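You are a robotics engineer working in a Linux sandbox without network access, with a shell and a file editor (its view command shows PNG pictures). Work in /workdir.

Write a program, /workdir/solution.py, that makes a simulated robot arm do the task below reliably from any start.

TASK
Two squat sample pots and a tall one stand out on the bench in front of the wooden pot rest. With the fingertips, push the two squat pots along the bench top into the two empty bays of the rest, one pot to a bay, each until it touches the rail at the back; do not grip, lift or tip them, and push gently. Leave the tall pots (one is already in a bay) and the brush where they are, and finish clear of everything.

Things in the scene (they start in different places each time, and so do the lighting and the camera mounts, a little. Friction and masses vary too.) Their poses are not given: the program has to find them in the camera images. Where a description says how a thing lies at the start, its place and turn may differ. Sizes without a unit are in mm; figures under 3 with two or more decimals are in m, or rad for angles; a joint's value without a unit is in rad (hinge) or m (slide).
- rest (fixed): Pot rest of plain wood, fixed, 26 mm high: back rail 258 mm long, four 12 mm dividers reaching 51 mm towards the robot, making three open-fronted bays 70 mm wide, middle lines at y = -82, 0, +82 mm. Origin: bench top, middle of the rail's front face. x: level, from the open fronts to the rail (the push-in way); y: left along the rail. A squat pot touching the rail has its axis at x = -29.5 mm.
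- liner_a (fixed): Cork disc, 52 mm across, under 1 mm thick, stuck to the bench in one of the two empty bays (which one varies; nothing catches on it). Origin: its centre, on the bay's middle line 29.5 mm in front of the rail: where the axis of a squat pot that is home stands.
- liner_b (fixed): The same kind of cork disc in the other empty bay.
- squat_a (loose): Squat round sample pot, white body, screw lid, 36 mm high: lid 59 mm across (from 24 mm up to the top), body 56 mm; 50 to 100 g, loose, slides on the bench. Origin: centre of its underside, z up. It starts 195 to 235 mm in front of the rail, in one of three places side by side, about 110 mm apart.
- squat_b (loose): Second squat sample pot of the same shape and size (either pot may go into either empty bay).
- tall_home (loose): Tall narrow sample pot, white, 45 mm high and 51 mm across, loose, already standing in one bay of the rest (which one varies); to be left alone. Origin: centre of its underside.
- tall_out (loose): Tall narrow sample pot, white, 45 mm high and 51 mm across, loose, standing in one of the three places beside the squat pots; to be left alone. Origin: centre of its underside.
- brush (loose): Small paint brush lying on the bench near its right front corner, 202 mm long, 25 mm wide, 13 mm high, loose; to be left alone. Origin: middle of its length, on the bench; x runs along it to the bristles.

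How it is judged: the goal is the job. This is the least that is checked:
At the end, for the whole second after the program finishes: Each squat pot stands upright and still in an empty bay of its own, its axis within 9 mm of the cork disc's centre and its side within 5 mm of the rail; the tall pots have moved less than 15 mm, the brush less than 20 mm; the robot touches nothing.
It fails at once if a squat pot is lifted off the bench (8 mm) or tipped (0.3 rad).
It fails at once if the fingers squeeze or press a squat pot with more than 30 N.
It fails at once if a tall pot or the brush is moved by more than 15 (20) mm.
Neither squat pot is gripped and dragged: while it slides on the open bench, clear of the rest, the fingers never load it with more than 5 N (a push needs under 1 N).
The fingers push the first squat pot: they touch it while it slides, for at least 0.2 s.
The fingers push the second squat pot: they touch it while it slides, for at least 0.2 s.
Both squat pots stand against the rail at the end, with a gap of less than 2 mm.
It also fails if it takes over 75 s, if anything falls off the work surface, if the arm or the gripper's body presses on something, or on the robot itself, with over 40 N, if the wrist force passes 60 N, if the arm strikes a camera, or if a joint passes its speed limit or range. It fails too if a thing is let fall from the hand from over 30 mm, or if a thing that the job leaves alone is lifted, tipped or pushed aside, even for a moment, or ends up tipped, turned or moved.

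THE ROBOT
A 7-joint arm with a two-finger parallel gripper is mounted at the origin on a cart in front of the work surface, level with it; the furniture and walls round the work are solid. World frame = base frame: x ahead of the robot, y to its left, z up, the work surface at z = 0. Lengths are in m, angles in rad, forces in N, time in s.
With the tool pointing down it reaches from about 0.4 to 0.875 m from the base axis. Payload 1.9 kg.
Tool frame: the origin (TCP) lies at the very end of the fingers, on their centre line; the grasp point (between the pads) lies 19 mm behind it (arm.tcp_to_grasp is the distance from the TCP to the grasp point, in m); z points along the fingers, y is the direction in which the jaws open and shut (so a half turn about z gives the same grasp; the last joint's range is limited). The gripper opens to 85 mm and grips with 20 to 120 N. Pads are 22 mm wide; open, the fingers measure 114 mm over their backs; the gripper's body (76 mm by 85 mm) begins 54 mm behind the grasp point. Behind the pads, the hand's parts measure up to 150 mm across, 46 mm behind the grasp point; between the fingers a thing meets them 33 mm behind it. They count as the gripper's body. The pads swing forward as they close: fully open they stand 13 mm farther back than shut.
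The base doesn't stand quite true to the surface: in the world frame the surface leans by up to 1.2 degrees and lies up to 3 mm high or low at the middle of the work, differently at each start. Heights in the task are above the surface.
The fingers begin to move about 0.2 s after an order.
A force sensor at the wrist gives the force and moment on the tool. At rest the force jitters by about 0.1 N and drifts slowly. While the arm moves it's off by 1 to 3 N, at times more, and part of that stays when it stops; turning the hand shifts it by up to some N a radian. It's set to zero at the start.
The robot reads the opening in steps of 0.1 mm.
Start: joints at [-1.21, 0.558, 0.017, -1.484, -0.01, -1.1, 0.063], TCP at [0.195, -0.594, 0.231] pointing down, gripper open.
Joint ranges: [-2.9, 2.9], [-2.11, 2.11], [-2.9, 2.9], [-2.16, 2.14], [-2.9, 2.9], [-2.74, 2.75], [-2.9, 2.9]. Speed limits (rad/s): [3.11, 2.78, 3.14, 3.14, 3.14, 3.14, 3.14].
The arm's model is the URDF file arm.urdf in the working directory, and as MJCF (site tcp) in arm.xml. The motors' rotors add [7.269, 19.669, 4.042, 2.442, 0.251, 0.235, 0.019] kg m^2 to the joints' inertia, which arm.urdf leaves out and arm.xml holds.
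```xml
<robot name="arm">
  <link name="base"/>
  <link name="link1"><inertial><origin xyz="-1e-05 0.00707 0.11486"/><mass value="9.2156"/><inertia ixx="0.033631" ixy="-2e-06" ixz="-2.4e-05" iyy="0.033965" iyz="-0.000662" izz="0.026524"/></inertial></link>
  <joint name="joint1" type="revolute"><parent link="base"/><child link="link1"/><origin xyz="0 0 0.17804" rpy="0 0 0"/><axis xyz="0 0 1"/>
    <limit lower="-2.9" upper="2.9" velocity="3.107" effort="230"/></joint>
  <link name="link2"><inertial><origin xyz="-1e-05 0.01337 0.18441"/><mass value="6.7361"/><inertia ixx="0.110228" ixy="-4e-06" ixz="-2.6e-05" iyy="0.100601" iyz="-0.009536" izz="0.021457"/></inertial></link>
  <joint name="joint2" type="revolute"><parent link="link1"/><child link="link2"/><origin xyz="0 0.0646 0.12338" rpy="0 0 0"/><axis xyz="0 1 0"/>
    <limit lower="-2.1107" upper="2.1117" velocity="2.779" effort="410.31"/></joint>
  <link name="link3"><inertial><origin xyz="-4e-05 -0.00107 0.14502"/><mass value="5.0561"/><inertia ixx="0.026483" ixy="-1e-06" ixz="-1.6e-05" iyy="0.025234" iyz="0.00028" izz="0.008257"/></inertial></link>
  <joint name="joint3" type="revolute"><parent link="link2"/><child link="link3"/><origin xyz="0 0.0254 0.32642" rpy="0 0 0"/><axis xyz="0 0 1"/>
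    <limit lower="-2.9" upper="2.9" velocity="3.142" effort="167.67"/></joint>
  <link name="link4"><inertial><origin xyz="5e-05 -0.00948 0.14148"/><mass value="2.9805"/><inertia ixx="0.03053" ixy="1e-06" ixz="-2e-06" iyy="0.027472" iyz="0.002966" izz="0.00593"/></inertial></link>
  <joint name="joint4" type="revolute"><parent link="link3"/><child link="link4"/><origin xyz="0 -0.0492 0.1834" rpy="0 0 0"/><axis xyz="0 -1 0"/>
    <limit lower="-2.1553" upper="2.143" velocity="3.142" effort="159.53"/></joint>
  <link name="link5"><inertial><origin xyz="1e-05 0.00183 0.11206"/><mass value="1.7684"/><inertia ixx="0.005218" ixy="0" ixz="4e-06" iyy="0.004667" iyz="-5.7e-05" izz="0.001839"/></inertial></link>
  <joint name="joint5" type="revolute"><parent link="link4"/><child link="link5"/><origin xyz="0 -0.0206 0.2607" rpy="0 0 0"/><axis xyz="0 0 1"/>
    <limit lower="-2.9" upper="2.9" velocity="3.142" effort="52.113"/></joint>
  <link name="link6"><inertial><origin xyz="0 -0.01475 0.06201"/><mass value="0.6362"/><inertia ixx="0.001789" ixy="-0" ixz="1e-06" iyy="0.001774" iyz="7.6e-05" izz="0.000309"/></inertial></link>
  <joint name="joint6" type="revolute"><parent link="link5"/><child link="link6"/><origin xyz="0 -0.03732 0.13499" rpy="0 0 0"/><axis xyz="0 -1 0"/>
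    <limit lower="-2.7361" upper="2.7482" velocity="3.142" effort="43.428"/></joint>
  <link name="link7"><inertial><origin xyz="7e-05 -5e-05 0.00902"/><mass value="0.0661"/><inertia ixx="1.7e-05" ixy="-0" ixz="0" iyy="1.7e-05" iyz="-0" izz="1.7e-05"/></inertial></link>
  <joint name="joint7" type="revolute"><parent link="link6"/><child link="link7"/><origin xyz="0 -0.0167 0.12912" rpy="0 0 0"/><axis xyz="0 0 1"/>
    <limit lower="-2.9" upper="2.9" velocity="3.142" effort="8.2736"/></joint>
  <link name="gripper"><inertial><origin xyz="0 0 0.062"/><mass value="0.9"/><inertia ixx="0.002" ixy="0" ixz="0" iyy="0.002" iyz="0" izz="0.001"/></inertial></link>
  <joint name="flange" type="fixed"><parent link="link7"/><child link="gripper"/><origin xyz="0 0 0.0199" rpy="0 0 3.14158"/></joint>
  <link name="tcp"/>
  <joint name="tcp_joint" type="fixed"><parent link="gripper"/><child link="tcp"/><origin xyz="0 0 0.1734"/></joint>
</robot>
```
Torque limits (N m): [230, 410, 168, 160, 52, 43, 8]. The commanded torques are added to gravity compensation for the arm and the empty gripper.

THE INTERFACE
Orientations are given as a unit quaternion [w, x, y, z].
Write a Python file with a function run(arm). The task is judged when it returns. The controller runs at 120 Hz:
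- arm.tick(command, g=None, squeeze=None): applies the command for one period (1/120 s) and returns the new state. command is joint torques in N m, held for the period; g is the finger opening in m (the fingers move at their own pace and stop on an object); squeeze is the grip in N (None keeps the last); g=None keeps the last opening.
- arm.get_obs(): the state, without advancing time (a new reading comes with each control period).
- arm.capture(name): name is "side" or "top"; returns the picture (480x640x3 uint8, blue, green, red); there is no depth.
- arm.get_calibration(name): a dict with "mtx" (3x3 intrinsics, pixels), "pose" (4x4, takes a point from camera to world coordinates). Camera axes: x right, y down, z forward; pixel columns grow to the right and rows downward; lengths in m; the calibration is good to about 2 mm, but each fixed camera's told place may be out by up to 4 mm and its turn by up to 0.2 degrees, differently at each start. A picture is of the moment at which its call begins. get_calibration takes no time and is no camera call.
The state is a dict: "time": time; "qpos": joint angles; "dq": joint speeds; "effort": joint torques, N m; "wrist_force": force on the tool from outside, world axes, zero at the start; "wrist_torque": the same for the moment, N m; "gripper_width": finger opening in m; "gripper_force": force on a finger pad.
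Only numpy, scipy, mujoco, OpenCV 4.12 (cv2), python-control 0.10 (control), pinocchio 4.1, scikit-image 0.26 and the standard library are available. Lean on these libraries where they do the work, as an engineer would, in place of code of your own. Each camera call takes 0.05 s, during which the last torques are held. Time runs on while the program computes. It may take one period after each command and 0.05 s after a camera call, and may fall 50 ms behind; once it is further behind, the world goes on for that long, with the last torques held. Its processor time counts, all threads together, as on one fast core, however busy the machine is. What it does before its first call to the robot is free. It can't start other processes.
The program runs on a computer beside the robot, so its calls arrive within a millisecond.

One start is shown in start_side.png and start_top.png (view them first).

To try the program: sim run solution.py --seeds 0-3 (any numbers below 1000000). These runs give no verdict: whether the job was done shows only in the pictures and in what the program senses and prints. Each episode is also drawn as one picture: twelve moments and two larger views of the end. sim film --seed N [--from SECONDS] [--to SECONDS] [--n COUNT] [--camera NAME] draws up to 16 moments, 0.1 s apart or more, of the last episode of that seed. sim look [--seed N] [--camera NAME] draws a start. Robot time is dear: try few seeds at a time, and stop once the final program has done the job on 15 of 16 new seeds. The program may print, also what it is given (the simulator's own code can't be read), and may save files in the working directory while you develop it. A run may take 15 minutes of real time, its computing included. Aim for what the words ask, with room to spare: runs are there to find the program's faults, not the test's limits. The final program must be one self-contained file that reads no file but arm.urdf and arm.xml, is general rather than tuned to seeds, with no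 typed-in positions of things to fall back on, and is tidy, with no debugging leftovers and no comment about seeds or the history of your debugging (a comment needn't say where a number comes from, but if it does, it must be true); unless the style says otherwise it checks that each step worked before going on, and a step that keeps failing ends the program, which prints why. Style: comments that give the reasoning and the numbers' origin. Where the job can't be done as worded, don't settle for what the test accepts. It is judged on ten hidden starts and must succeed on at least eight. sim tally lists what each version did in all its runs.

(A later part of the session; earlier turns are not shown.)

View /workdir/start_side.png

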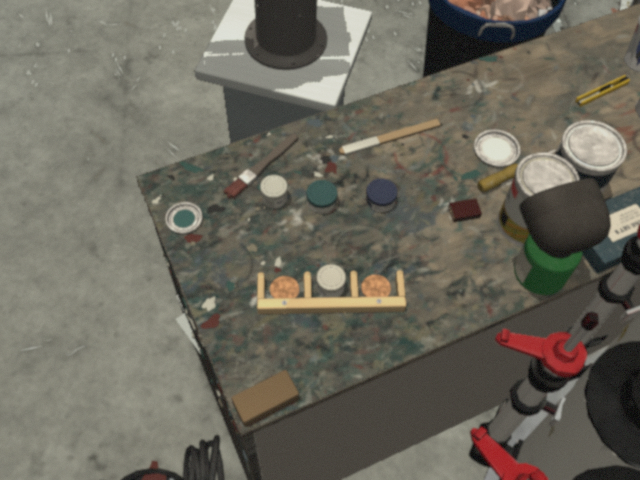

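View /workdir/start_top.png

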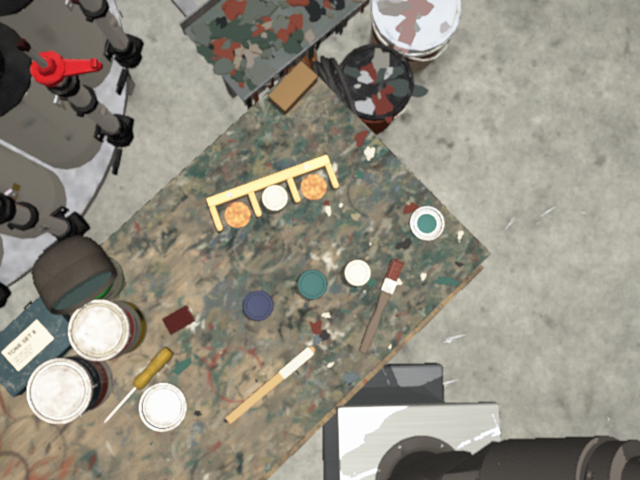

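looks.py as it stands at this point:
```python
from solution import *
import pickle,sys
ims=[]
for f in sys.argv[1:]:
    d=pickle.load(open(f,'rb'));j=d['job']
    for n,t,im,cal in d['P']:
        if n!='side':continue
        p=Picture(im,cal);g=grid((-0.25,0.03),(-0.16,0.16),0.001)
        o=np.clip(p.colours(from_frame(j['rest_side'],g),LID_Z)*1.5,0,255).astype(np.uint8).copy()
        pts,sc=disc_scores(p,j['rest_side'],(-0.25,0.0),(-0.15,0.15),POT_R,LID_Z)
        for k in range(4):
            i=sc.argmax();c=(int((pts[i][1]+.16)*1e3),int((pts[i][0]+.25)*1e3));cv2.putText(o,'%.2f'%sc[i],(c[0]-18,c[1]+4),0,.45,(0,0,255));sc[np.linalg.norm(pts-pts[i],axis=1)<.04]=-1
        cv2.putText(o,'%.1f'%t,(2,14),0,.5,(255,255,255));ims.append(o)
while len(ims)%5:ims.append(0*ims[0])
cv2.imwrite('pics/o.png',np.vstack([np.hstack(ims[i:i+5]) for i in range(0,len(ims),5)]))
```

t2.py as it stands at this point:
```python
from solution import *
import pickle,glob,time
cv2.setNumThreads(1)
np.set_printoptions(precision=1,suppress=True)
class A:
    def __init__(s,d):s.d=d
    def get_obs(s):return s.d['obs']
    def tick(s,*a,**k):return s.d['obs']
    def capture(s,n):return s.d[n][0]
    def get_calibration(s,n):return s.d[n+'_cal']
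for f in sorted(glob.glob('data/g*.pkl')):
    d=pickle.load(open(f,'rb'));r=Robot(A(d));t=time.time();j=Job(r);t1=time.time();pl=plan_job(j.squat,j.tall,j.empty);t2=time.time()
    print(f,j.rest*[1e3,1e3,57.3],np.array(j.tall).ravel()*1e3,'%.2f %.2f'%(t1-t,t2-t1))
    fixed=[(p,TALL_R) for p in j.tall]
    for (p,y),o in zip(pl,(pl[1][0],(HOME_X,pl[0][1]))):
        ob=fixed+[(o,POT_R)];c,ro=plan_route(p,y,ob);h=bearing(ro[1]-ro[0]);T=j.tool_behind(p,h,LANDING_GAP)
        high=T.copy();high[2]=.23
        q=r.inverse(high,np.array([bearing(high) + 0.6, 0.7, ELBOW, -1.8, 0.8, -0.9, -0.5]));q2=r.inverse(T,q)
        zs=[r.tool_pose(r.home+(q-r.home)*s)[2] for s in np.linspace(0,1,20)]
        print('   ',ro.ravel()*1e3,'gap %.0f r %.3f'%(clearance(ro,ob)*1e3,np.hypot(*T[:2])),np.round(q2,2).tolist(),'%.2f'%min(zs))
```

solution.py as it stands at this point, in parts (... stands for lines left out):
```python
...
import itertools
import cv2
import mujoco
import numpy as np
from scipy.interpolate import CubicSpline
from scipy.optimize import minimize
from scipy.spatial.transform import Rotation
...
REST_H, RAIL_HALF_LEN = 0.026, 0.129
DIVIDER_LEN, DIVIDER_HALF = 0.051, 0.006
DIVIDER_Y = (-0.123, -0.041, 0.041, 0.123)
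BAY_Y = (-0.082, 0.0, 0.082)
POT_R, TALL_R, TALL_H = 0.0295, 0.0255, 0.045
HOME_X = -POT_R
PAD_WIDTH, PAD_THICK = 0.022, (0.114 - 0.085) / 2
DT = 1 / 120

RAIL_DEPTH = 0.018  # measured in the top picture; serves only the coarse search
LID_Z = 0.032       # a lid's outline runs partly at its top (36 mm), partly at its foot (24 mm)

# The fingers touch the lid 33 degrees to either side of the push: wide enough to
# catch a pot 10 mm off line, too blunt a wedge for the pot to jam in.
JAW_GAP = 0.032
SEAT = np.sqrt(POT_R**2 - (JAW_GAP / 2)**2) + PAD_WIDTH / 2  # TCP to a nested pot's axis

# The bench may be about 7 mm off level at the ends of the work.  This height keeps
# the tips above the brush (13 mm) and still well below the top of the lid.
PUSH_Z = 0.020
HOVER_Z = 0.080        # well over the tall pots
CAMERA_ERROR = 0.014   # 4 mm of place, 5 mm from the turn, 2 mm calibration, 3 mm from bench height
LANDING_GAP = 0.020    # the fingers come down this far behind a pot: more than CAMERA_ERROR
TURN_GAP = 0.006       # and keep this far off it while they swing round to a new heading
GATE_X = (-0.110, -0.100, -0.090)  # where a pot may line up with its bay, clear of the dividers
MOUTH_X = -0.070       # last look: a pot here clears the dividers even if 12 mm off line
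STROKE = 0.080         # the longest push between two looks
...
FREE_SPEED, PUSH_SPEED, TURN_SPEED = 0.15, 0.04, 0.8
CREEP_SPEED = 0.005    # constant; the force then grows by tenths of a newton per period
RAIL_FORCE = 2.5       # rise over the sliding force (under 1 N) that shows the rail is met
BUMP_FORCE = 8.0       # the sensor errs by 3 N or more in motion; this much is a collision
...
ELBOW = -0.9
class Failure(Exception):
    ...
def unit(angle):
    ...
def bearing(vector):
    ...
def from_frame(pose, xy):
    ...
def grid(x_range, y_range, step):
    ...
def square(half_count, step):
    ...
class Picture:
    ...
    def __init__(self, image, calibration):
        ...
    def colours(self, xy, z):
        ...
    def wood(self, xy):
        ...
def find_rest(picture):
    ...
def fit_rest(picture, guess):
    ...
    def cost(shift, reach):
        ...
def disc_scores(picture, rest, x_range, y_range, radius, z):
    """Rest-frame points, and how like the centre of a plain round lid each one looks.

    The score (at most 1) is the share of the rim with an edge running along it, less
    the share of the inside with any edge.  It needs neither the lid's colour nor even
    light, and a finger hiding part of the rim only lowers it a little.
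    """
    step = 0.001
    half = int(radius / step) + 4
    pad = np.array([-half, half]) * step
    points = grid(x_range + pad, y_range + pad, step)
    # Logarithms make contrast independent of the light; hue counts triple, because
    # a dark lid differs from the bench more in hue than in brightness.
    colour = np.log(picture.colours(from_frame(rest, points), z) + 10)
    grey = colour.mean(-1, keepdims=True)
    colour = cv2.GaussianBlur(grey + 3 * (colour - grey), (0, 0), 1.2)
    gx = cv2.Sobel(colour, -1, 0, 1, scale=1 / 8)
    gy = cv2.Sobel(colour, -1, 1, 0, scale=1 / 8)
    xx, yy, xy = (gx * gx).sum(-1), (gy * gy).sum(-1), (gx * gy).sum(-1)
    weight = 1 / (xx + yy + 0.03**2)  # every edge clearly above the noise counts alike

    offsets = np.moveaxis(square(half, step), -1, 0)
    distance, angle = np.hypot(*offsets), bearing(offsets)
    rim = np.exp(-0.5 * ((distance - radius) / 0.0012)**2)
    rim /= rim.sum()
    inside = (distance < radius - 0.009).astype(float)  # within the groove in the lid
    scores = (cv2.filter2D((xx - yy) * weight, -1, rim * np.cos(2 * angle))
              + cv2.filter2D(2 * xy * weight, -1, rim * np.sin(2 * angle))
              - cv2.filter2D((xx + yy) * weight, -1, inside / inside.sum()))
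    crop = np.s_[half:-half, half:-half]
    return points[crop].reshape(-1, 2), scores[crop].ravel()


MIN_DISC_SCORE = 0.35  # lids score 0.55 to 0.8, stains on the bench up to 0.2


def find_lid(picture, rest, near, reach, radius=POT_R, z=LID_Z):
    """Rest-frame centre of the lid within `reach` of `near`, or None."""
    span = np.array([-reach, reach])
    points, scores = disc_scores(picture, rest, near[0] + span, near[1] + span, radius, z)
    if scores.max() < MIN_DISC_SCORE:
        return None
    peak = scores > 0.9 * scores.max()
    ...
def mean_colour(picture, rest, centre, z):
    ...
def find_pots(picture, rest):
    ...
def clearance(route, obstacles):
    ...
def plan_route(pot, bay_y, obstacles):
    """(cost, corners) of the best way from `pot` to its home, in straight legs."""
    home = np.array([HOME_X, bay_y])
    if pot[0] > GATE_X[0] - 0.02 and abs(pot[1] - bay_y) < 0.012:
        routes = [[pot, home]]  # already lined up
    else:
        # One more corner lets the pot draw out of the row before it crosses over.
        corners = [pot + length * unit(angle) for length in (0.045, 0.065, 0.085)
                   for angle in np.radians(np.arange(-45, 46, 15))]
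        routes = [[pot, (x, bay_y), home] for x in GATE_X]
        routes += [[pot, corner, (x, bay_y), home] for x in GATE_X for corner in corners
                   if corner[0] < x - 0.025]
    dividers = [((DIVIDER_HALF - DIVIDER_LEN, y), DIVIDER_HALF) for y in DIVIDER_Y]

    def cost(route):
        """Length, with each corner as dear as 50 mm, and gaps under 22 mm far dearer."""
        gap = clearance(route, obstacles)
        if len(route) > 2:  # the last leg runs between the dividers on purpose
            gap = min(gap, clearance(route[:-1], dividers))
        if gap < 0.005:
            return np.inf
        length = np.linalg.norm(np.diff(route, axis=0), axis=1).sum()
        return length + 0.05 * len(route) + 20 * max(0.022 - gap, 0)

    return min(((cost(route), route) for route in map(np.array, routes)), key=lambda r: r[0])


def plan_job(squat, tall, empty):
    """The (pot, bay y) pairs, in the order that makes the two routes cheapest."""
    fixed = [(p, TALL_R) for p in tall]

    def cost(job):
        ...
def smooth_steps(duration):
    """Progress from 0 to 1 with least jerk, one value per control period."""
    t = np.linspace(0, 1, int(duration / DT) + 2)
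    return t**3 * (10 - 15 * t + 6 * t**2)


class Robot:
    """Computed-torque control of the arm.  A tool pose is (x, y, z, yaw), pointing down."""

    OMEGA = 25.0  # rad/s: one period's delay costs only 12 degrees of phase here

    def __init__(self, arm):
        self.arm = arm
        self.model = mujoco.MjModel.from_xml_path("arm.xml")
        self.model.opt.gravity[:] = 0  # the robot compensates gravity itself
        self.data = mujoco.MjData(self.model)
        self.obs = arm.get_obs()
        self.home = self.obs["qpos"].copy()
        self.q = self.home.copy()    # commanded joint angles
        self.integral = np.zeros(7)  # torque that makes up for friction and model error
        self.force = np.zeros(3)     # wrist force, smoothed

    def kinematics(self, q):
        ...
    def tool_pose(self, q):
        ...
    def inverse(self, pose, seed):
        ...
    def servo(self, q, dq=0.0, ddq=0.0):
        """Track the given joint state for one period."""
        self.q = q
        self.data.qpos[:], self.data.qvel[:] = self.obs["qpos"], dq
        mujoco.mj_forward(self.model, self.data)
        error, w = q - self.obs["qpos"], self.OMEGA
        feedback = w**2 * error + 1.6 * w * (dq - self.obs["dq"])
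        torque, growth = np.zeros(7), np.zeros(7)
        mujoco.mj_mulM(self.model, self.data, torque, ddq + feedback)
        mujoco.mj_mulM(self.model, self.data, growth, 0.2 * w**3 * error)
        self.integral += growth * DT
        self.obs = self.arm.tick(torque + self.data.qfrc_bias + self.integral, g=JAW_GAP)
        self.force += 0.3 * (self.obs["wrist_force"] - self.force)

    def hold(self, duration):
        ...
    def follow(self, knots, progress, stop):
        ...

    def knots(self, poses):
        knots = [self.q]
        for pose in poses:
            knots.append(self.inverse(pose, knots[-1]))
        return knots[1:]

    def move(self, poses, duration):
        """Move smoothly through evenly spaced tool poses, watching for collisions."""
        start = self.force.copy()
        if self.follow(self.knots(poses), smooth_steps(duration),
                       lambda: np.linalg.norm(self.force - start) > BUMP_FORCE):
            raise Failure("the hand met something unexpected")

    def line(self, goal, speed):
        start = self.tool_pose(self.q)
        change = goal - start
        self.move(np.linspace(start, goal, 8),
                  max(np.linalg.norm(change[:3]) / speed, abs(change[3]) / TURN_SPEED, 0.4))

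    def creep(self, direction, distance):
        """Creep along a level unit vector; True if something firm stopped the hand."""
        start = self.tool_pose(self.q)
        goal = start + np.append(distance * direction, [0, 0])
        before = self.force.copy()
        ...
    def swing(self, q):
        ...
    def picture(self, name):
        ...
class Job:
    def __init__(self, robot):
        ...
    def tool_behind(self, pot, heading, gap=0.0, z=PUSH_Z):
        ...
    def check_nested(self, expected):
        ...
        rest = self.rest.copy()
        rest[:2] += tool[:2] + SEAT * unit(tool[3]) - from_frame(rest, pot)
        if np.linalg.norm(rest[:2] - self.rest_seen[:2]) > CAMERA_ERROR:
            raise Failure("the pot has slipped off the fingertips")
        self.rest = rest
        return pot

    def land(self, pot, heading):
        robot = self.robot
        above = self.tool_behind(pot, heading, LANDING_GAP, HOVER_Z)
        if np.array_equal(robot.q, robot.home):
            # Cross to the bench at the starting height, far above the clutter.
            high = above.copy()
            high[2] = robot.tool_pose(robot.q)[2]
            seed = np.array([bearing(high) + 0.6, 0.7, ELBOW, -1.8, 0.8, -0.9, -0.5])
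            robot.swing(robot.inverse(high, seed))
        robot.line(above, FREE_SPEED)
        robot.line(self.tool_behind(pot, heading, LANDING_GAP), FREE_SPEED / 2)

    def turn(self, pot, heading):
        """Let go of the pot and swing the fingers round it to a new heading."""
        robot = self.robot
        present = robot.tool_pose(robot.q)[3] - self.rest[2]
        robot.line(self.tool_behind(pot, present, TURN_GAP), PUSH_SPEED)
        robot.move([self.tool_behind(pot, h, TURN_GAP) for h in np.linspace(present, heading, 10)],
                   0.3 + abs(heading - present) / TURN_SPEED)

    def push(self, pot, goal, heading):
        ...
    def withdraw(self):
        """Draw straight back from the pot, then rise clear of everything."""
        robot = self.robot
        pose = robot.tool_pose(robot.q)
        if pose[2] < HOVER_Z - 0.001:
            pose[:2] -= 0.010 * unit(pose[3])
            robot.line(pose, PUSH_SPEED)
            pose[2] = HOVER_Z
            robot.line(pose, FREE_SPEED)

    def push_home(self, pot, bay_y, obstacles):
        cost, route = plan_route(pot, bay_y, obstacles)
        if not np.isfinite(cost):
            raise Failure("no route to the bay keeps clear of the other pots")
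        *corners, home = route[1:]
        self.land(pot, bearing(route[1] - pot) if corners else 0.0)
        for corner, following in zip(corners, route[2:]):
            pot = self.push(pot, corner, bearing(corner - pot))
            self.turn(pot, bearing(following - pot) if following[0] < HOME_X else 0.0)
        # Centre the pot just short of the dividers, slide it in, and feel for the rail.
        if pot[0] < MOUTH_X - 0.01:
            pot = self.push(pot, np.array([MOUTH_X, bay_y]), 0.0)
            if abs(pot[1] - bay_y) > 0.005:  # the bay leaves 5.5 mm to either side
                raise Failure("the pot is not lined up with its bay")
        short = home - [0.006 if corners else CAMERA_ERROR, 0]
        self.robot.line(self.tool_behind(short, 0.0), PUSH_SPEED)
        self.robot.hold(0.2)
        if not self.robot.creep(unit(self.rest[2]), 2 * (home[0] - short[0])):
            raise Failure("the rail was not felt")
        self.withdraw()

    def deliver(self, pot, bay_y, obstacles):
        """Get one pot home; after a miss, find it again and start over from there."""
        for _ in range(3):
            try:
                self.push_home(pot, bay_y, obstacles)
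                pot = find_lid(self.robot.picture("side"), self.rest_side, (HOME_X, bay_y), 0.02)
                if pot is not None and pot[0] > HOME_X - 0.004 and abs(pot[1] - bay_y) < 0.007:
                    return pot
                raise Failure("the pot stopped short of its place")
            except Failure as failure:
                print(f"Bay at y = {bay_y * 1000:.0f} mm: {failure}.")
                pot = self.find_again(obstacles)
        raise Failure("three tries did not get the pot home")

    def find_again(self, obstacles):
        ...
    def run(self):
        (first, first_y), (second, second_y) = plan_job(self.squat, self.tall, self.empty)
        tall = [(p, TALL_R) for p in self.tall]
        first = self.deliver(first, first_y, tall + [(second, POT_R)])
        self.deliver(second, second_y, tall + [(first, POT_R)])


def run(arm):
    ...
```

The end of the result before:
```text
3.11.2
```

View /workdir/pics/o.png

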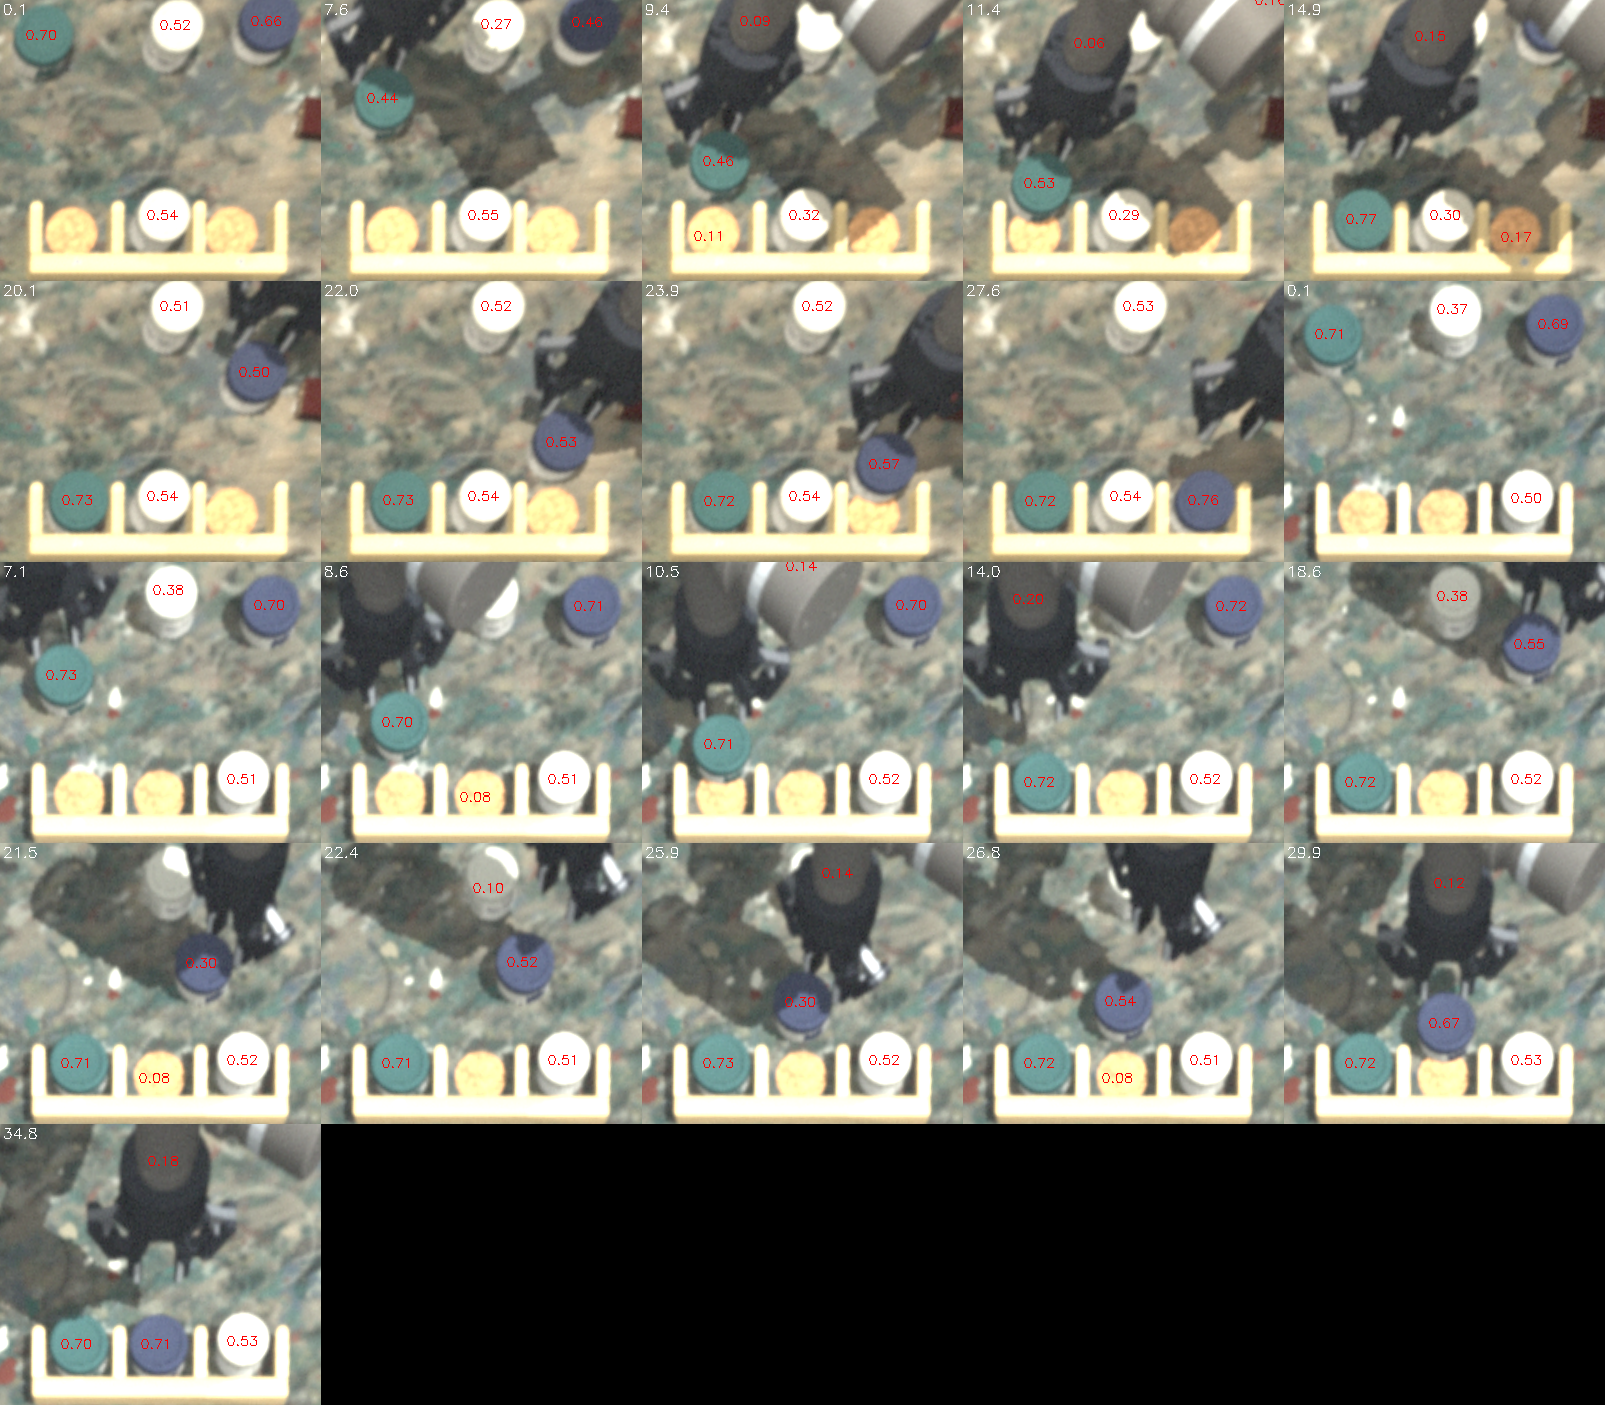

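```bash
cd /workdir; cat > plot.py <<'E'
from solution import *
import pickle,sys,matplotlib;matplotlib.use('Agg');import matplotlib.pyplot as plt
class A:
    def get_obs(s):return dict(qpos=np.zeros(7))
r=Robot(A());fs=sys.argv[1:]
fig,ax=plt.subplots(3*len(fs),1,figsize=(18,7*len(fs)))
for k,f in enumerate(fs):
    d=pickle.load(open(f,'rb'));L=d['L'];t=L[:,0]
    C=np.array([r.tool_pose(q) for q in L[:,1:8]]);M=np.array([r.tool_pose(q) for q in L[:,8:15]])
    e=(M-C)*[1e3,1e3,1e3,57.3];a=ax[3*k:]
    a[0].plot(t,e);a[0].set_ylim(-4,4);a[0].legend('xyzw');a[0].grid()
    F=L[:,15:18];u=unit(M[:,3]).T
    a[1].plot(t,(F[:,:2]*u).sum(1),t,F[:,1]*u[:,0]-F[:,0]*u[:,1],t,F[:,2],t,L[:,26],lw=.7);a[1].legend(['along','lat','z','grip']);a[1].grid();a[1].set_ylim(-6,6)
    a[2].plot(t,L[:,18:25]);a[2].grid()
    for n,t0,t1 in d['EV']:
        c={'creep':'r','push':'g','turn':'b'}.get(n)
        if c:
            for x in a[:2]:x.axvspan(t0,t1,color=c,alpha=.1)
    print(L[-1,25])
plt.tight_layout();plt.savefig('pics/p.png',dpi=90)
E
python3 plot.py logs/*
```

View /workdir/pics/p.png

```text
0.03206
0.03206
```

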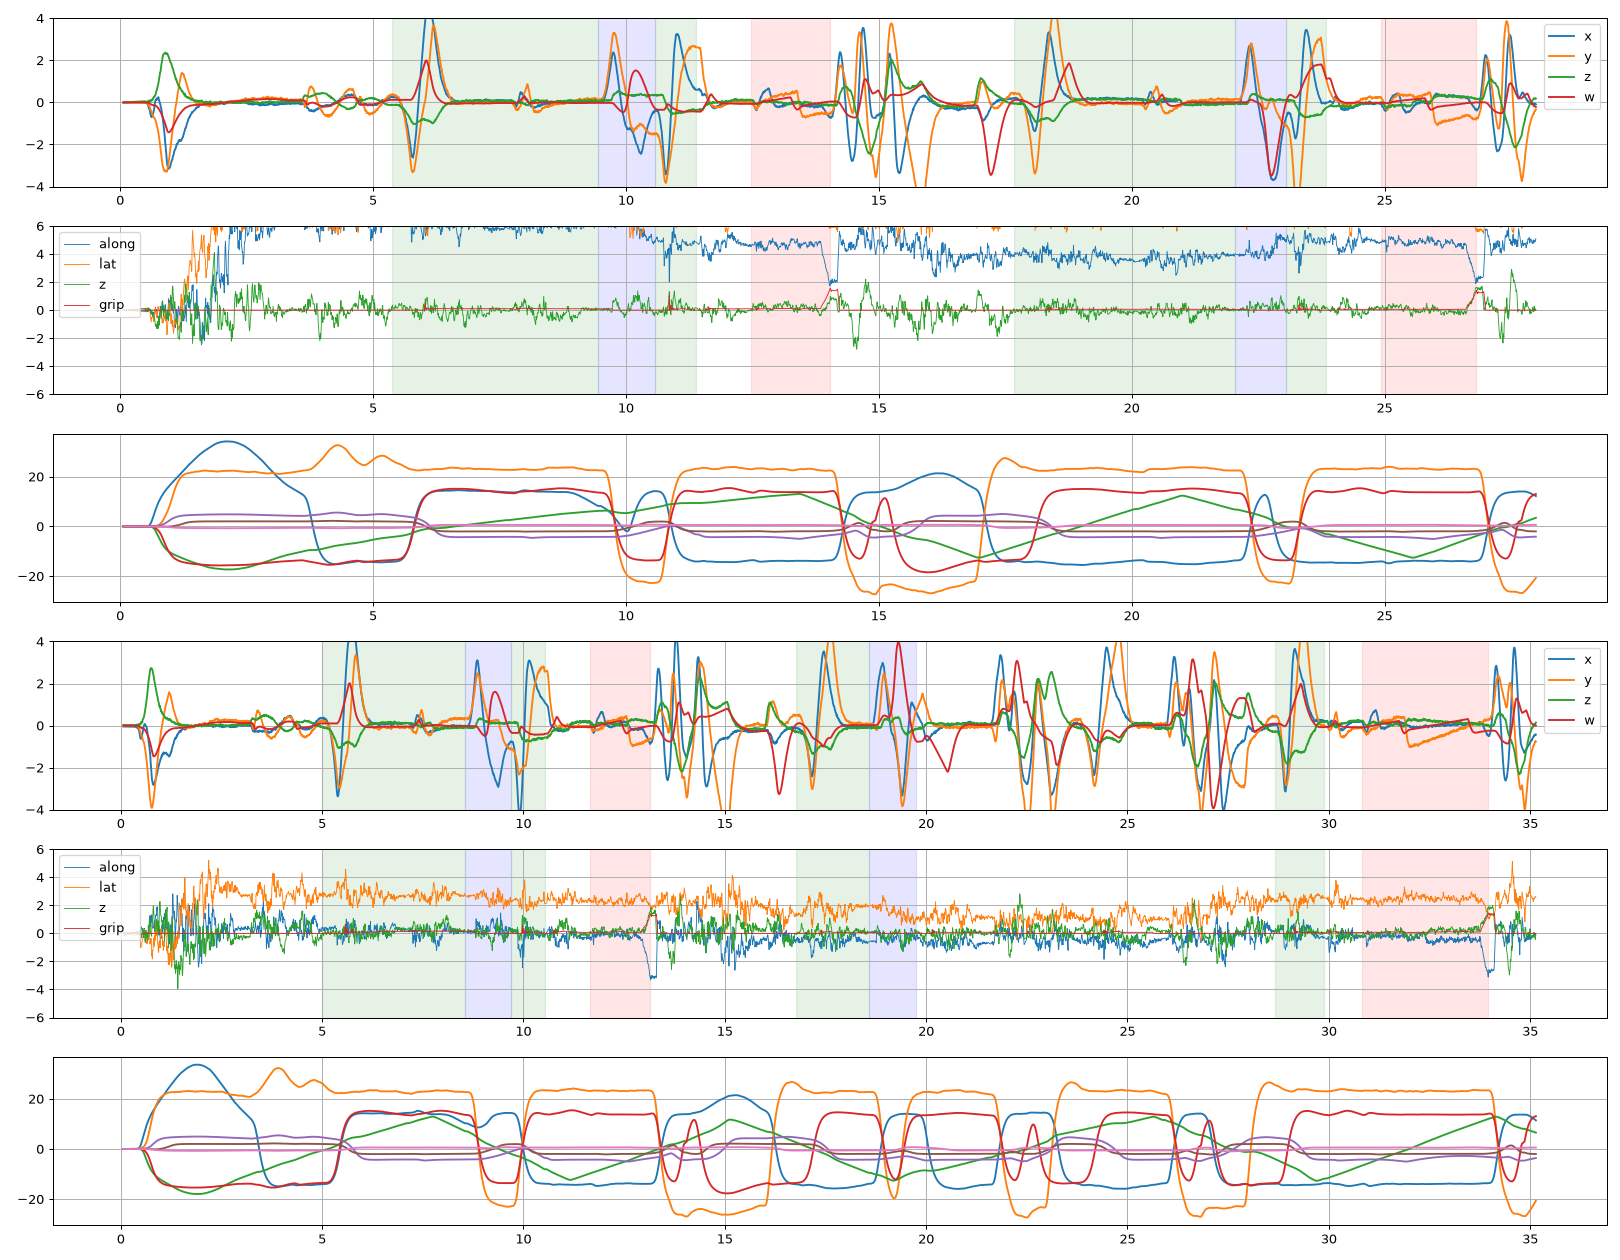

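```bash
cd /workdir; cat > fric.py <<'E'
import numpy as np,pickle,glob
from scipy.ndimage import minimum_filter1d,maximum_filter1d
for f in sorted(glob.glob('logs/*')):
    L=pickle.load(open(f,'rb'))['L'];v=np.gradient(L[:,1:8],axis=0)*120;I=L[:,18:25];e=L[:,1:8]-L[:,8:15]
    for j in range(7):
        ok=((minimum_filter1d(v[:,j],81,origin=40)>.004)|(maximum_filter1d(v[:,j],81,origin=40)<-.004))
        if ok.sum()<20: continue
        A=np.c_[np.sign(v[ok,j]),v[ok,j],np.ones(ok.sum())];x=np.linalg.lstsq(A,I[ok,j],rcond=None)[0];print(j+1,x.round(2),np.std(A@x-I[ok,j]).round(2),ok.sum())
E
python3 fric.py
python3 - <<'E'
s=open('/workdir/solution.py').read()
a=s.index('    # Logarithms make contrast');b=s.index('    offsets = np.moveaxis')
s=s[:a]+'''    # In logarithms a shadow changes the grey level but hardly the hue.  Hue counts
    # triple, as a dark lid differs from the bench more in hue than in brightness.
    colour = np.log(picture.colours(from_frame(rest, points), z) + 10)
    grey = colour.mean(-1, keepdims=True)
    layers = cv2.GaussianBlur(np.concatenate([3 * (colour - grey), grey], -1), (0, 0), 1.2)
    gx = cv2.Sobel(layers, -1, 0, 1, scale=1 / 8)
    gy = cv2.Sobel(layers, -1, 1, 0, scale=1 / 8)
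    xx, yy, xy = (gx * gx).sum(-1), (gy * gy).sum(-1), (gx * gy).sum(-1)
    weight = 1 / (xx + yy + 0.025**2)  # every edge clearly above the noise counts alike
    hue_edges = (gx * gx + gy * gy)[..., :3].sum(-1)

'''+s[b:]
s=s.replace("- cv2.filter2D((xx + yy) * weight, -1, inside / inside.sum()))","- cv2.filter2D(hue_edges / (hue_edges + 0.04**2), -1, inside / inside.sum()))")
s=s.replace('''    the share of the inside with any edge.  It needs neither the lid's colour nor even
    light, and a finger hiding part of the rim only lowers it a little.''','''    the share of the inside where the hue changes.  It needs no knowledge of the lid's
    colour, and the hand's shadow or a finger on the rim lowers it only a little.''')
open('/workdir/solution.py','w').write(s)
E
python3 looks.py logs/*
```

View /workdir/pics/o.png

```text
1 [14.78 12.28  0.71] 1.76 977
2 [22.44 25.34  0.27] 1.14 1057
3 [ 6.19  7.39 -6.19] 0.96 248
4 [14.11  7.44 -0.25] 0.42 1215
5 [4.02 2.47 0.  ] 0.68 893
6 [1.99 0.49 0.04] 0.09 1130
7 [ 0.58  0.17 -0.03] 0.1 1215
1 [14.91 12.05  0.82] 1.57 1175
2 [22.73 25.11  0.1 ] 1.03 1284
3 [ 6.49  6.67 -6.49] 1.04 218
4 [14.02  7.52 -0.23] 0.37 1374
5 [3.77 2.66 0.15] 1.06 861
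6 [1.97 0.28 0.04] 0.12 1276
7 [ 0.57  0.24 -0.01] 0.06 1387
```

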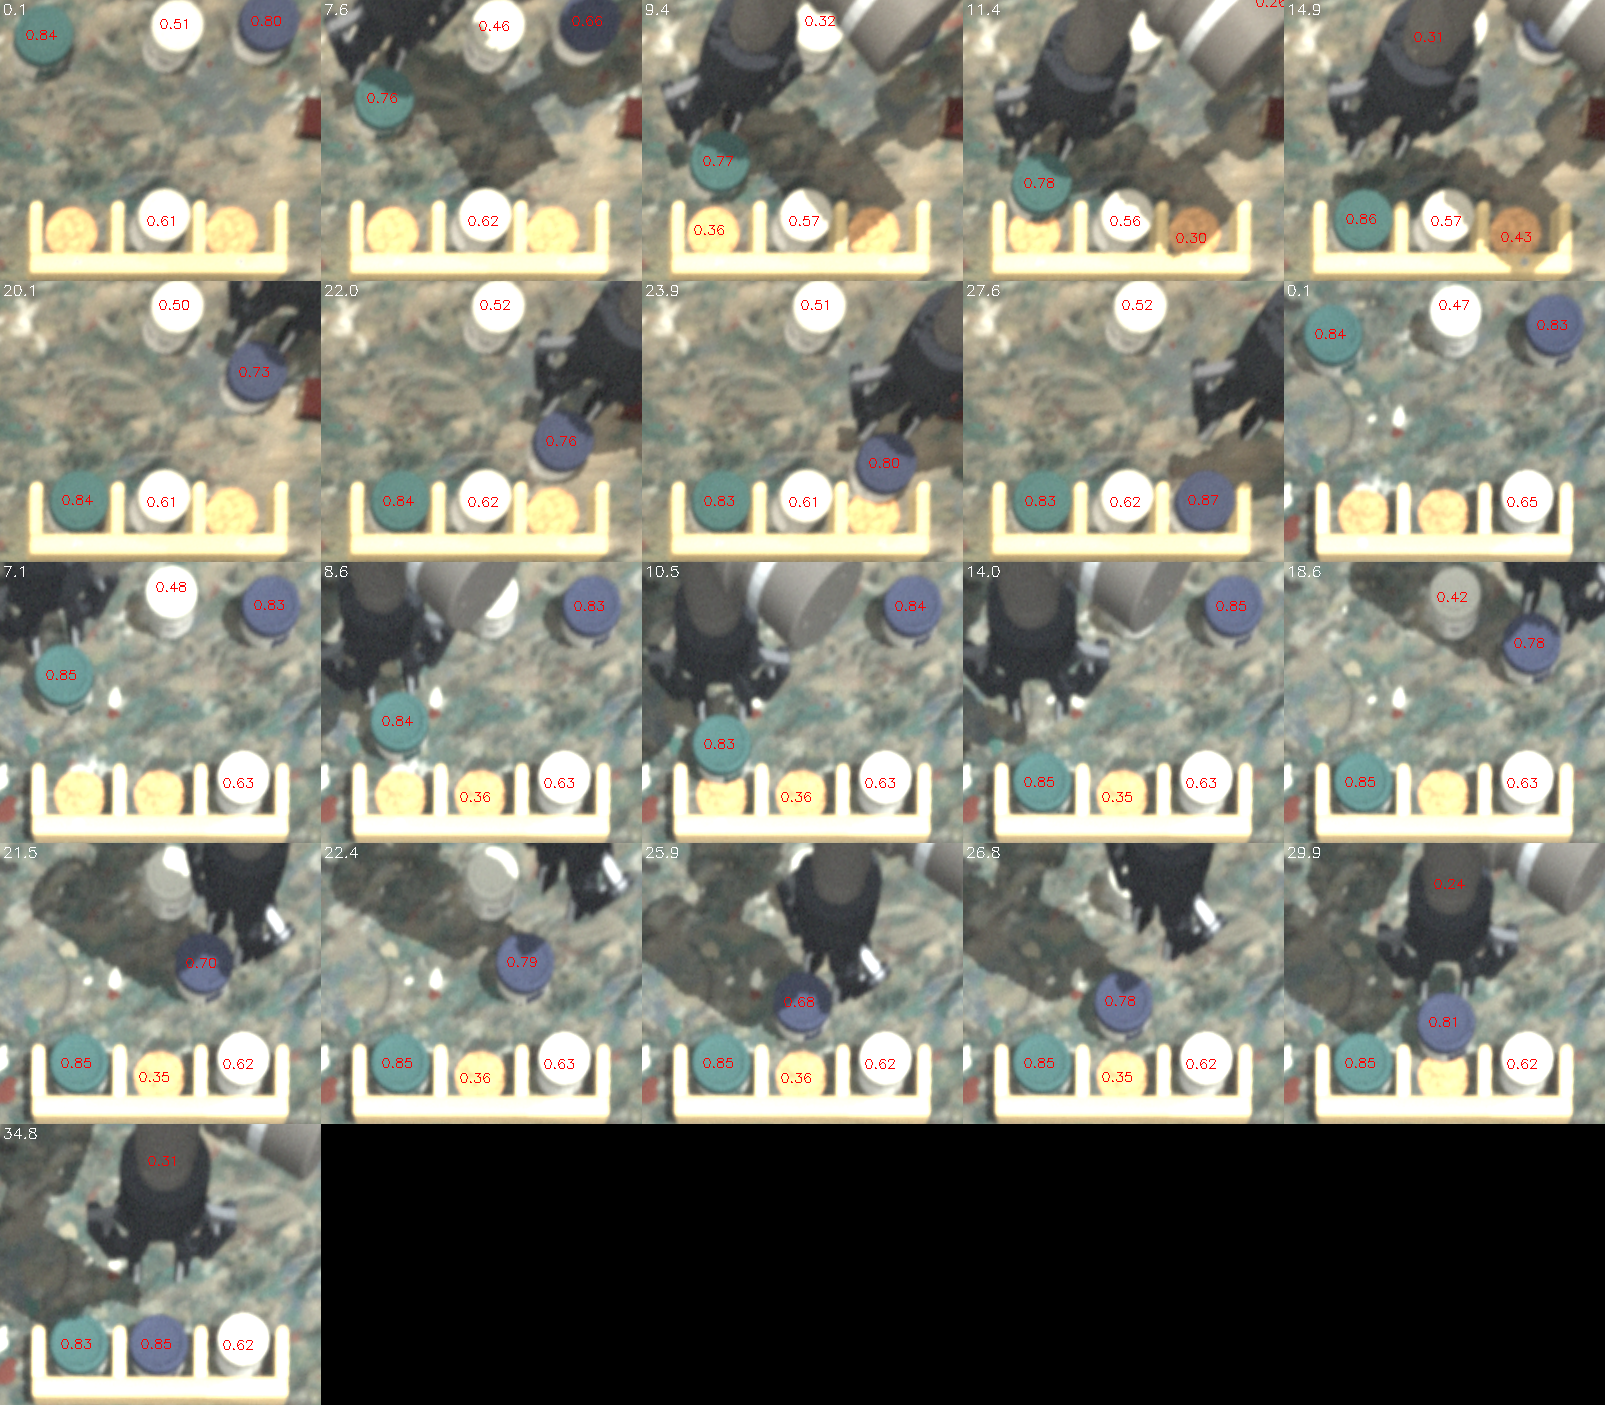

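```bash
cd /workdir; python3 - <<'E'
s=open('solution.py').read()
def rep(a,b):
    global s
    assert s.count(a)==1,a
    s=s.replace(a,b)
rep("MIN_DISC_SCORE = 0.35  # lids score 0.55 to 0.8, stains on the bench up to 0.2\n\n\n","")
rep("\n# The fingers touch the lid 33","MIN_DISC_SCORE = 0.5  # in the pictures, lids score 0.65 or more; cork and stains under 0.45\n\n# The fingers touch the lid 33")
rep('''    OMEGA = 25.0  # rad/s: one period's delay costs only 12 degrees of phase here
''','''    OMEGA = 25.0  # rad/s: one period's delay costs only 12 degrees of phase here
    # Joint friction, dry (N m) and viscous (N m s), fitted to the torques that steady moves
    # of this arm needed.  The dry part is rounded down: too much would make a joint lurch.
    DRY = np.array([13.0, 21.0, 11.0, 13.0, 3.8, 1.85, 0.52])
    VISCOUS = np.array([12.0, 25.0, 7.0, 7.5, 2.5, 0.4, 0.2])
''')
rep("# torque that makes up for friction and model error","# torque that makes up for what the model misses")
rep('''        self.obs = self.arm.tick(torque + self.data.qfrc_bias + self.integral, g=JAW_GAP)
''','''        friction = self.DRY * np.tanh(dq / 0.002) + self.VISCOUS * dq
        self.obs = self.arm.tick(torque + self.data.qfrc_bias + friction + self.integral,
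                                 g=JAW_GAP)
''')
rep('''        self.home = self.obs["qpos"].copy()
        self.q = self.home.copy()    # commanded joint angles
        self.integral = np.zeros(7)  # torque that makes up for what the model misses
        self.force = np.zeros(3)     # wrist force, smoothed
''','''        self.q = self.obs["qpos"].copy()  # commanded joint angles
        self.integral = np.zeros(7)       # torque that makes up for what the model misses
        self.force = np.zeros(3)          # wrist force, smoothed
''')
rep('''    def move(self, poses, duration):''','''    def move(self, poses, duration, limit=BUMP_FORCE):''')
rep("np.linalg.norm(self.force - start) > BUMP_FORCE","np.linalg.norm(self.force - start) > limit")
rep('''    def line(self, goal, speed):
        start = self.tool_pose(self.q)
        change = goal - start
        self.move(np.linspace(start, goal, 8),
                  max(np.linalg.norm(change[:3]) / speed, abs(change[3]) / TURN_SPEED, 0.4))
''','''    def line(self, goal, speed, limit=BUMP_FORCE):
        start = self.tool_pose(self.q)
        change = goal - start
        duration = max(np.linalg.norm(change[:3]) / speed, abs(change[3]) / TURN_SPEED, 0.5)
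        self.move(np.linspace(start, goal, 8), duration, limit)
''')
a=s.index("    def land(self");b=s.index("    def turn(self")
s=s[:a]+'''    def cross_to_bench(self, pot):
        """Swing over to the pot at the starting height, far above the clutter."""
        robot = self.robot
        pose = self.tool_behind(pot, 0.0, LANDING_GAP, robot.tool_pose(robot.q)[2])
        posture = np.array([bearing(pose) + 0.6, 0.7, ELBOW, -1.8, 0.8, -0.9, -0.5])  # elbow up
        robot.swing(robot.inverse(pose, posture))

    def land(self, pot, heading):
        self.robot.line(self.tool_behind(pot, heading, LANDING_GAP, HOVER_Z), FREE_SPEED)
        self.robot.line(self.tool_behind(pot, heading, LANDING_GAP), FREE_SPEED / 3)

'''+s[b:]
rep('''        """Draw straight back from the pot, then rise clear of everything."""''','''        """Draw back from the pot, then rise clear.  Unguarded, as it may undo a bump."""''')
rep('''            pose[:2] -= 0.010 * unit(pose[3])
            robot.line(pose, PUSH_SPEED)
            pose[2] = HOVER_Z
            robot.line(pose, FREE_SPEED)
''','''            pose[:3] += np.append(-0.010 * unit(pose[3]), 0.002)
            robot.line(pose, PUSH_SPEED, np.inf)
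            pose[2] = HOVER_Z
            robot.line(pose, FREE_SPEED / 2, np.inf)
''')
a=s.index("        *corners, home = route[1:]");b=s.index("    def deliver(self")
s=s[:a]+'''        corners = route[1:-1]
        for i, corner in enumerate([*corners, None]):
            pass
'''+s[b:]
a=s.index("        corners = route[1:-1]");b=s.index("    def deliver(self")
s=s[:a]+'''        headings = [*bearing(np.diff(route[:-1], axis=0).T), 0.0]  # square to the rail at last
        self.land(pot, headings[0])
        for corner, heading, next_heading in zip(route[1:], headings, headings[1:]):
            pot = self.push(pot, corner, heading)
            self.turn(pot, next_heading)
        if pot[0] < MOUTH_X - 0.01:
            pot = self.push(pot, np.array([MOUTH_X, bay_y]), 0.0)
            if abs(pot[1] - bay_y) > 0.005:  # the bay leaves 5.5 mm to either side
                raise Failure("the pot is not lined up with its bay")
        # The looks place the rail to about 2 mm; stop well short of it and feel for it.
        self.robot.line(self.tool_behind(route[-1], 0.0, gap=0.007), PUSH_SPEED)
        self.robot.hold(0.2)
        if not self.robot.creep(unit(self.rest[2]), 0.016):
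            raise Failure("the rail was not felt")
        self.withdraw()

'''+s[b:]
rep('''        first = self.deliver(first,''','''        self.cross_to_bench(first)
        first = self.deliver(first,''')
rep('''        routes = [[pot, (x, bay_y), home] for x in GATE_X]
''','''        routes = [[pot, (x, bay_y), home] for x in GATE_X if pot[0] < x]
''')
rep('''    return min(((cost(route), route) for route in map(np.array, routes)), key=lambda r: r[0])''','''    return min(((cost(route), route) for route in map(np.array, routes)),
               key=lambda pair: pair[0], default=(np.inf, None))''')
open('solution.py','w').write(s)
E
python3 t2.py | grep -c pkl; cat solution.py hooks.py > dev.py; mkdir -p old; mv logs/* old/; sim run dev.py --seeds 2-5; python3 plot.py logs/r000.pkl logs/r002.pkl
```

View /workdir/pics/p.png

```text
1
seed 2: ran (33.17 s, 0.24 s of it while the program computed)
  peaks (forces smoothed over 0.04 s; joint_speed as a share of its limit): {'wrist_N': 3.17, 'joint_speed': 0.47}
  printed:
      7.5 check_nested [-144.2  -98.2] -> [-137.2  -96.6] reg [-6.  -3.8]
      9.0 check_nested [-90. -82.] -> [-90.7 -82.4] reg [-5.4 -3.1]
     11.1 check_nested [-70. -82.] -> [-70.3 -82. ] reg [-5.2 -2.9]
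     15.1 deliver [-198.4 -114.4] -> [-30.  -82.3] reg [-5.2 -2.9]
     20.0 check_nested [-169.5   86.6] -> [-168.    86.5] reg [-6.6 -3.3]
     23.1 check_nested [-129.    43.2] -> [-129.4   43. ] reg [-6.1 -3. ]
     24.7 check_nested [-90.   0.] -> [-90.3  -0.1] reg [-5.9 -2.6]
     27.5 check_nested [-70.   0.] -> [-70.8   0.6] reg [-5.1 -2.8]
     31.5 deliver [-208.4  109.1] -> [-30.   -0.5] reg [-5.1 -2.8]
    Both squat pots stand against the rail.
seed 3: ran (34.22 s, 0.23 s of it while the program computed)
  peaks (forces smoothed over 0.04 s; joint_speed as a share of its limit): {'wrist_N': 3.6, 'joint_speed': 0.47}
  printed:
      7.7 check_nested [-151.2  -97.2] -> [-151.1  -99.8] reg [-1.2  2.1]
      9.5 check_nested [-90. -82.] -> [-89.9 -82.1] reg [-1.3  2.1]
     11.5 check_nested [-70. -82.] -> [-70.1 -81.3] reg [-0.9  1.7]
     15.7 deliver [-212.4 -112.5] -> [-30.4 -82.5] reg [-0.9  1.7]
     20.7 check_nested [-170.6   94.8] -> [-169.6   93.9] reg [-2.3  2.2]
     23.9 check_nested [-129.8   47. ] -> [-130.    47.4] reg [-1.8  1.9]
     25.6 check_nested [-90.   0.] -> [-90.6   0.3] reg [-1.3  2.2]
     28.4 check_nested [-70.   0.] -> [-70.    0.6] reg [-1.1  1.8]
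     32.6 deliver [-209.6  117.3] -> [-30.1  -0.5] reg [-1.1  1.8]
    Both squat pots stand against the rail.
seed 4: ran (29.61 s, 0.23 s of it while the program computed)
  peaks (forces smoothed over 0.04 s; joint_speed as a share of its limit): {'wrist_N': 3.19, 'joint_speed': 0.47}
  printed:
      7.7 check_nested [-152.2  -97.2] -> [-155.7  -96.9] reg [3.5 0.7]
      9.6 check_nested [-90. -82.] -> [-89.7 -82. ] reg [3.1 0.8]
     11.6 check_nested [-70. -82.] -> [-70. -82.] reg [3.1 0.9]
     15.5 deliver [-214.4 -112.5] -> [-30.5 -82.9] reg [3.1 0.9]
     20.6 check_nested [-143.3   93.2] -> [-144.5   93.5] reg [4.2 1.1]
     22.2 check_nested [-90.  82.] -> [-89.1  81.7] reg [3.4 1.1]
     24.1 check_nested [-70.  82.] -> [-70.  82.] reg [3.4 1. ]
     27.9 deliver [-196.5  104.3] -> [-30.6  81.7] reg [3.4 1. ]
    Both squat pots stand against the rail.
seed 5: ran (30.51 s, 0.25 s of it while the program computed)
  peaks (forces smoothed over 0.04 s; joint_speed as a share of its limit): {'wrist_N': 3.37, 'joint_speed': 0.48}
  printed:
      8.1 check_nested [-156.5    4.3] -> [-156.5    4.9] reg [ 0.2 -0.4]
     10.0 check_nested [-90.   0.] -> [-91.   -0.5] reg [1.  0.6]
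     11.8 check_nested [-70.   0.] -> [-69.5   1.1] reg [1.2 0.4]
     15.8 deliver [-223.     8.6] -> [-29.8  -0.3] reg [1.2 0.4]
     20.9 check_nested [-152.    98.9] -> [-152.    99.1] reg [1.5 0.1]
     22.8 check_nested [-90.  82.] -> [-90.   81.8] reg [1.3 0.5]
     24.8 check_nested [-70.  82.] -> [-70.   82.2] reg [1.3 0.4]
     28.9 deliver [-214.1  115.8] -> [-29.8  81.3] reg [1.3 0.4]
    Both squat pots stand against the rail.
seed 2 drawn, picture: /workdir/pics/film_20_2.png
seed 3 drawn, picture: /workdir/pics/film_20_3.png
seed 4 drawn, picture: /workdir/pics/film_20_4.png
seed 5 drawn, picture: /workdir/pics/film_20_5.png
4 run
0.03206
0.03206
Traceback (most recent call last):
  File "/workdir/t2.py", line 19, in <module>
    zs=[r.tool_pose(r.home+(q-r.home)*s)[2] for s in np.linspace(0,1,20)]
                    ^^^^^^
AttributeError: 'Robot' object has no attribute 'home'
```

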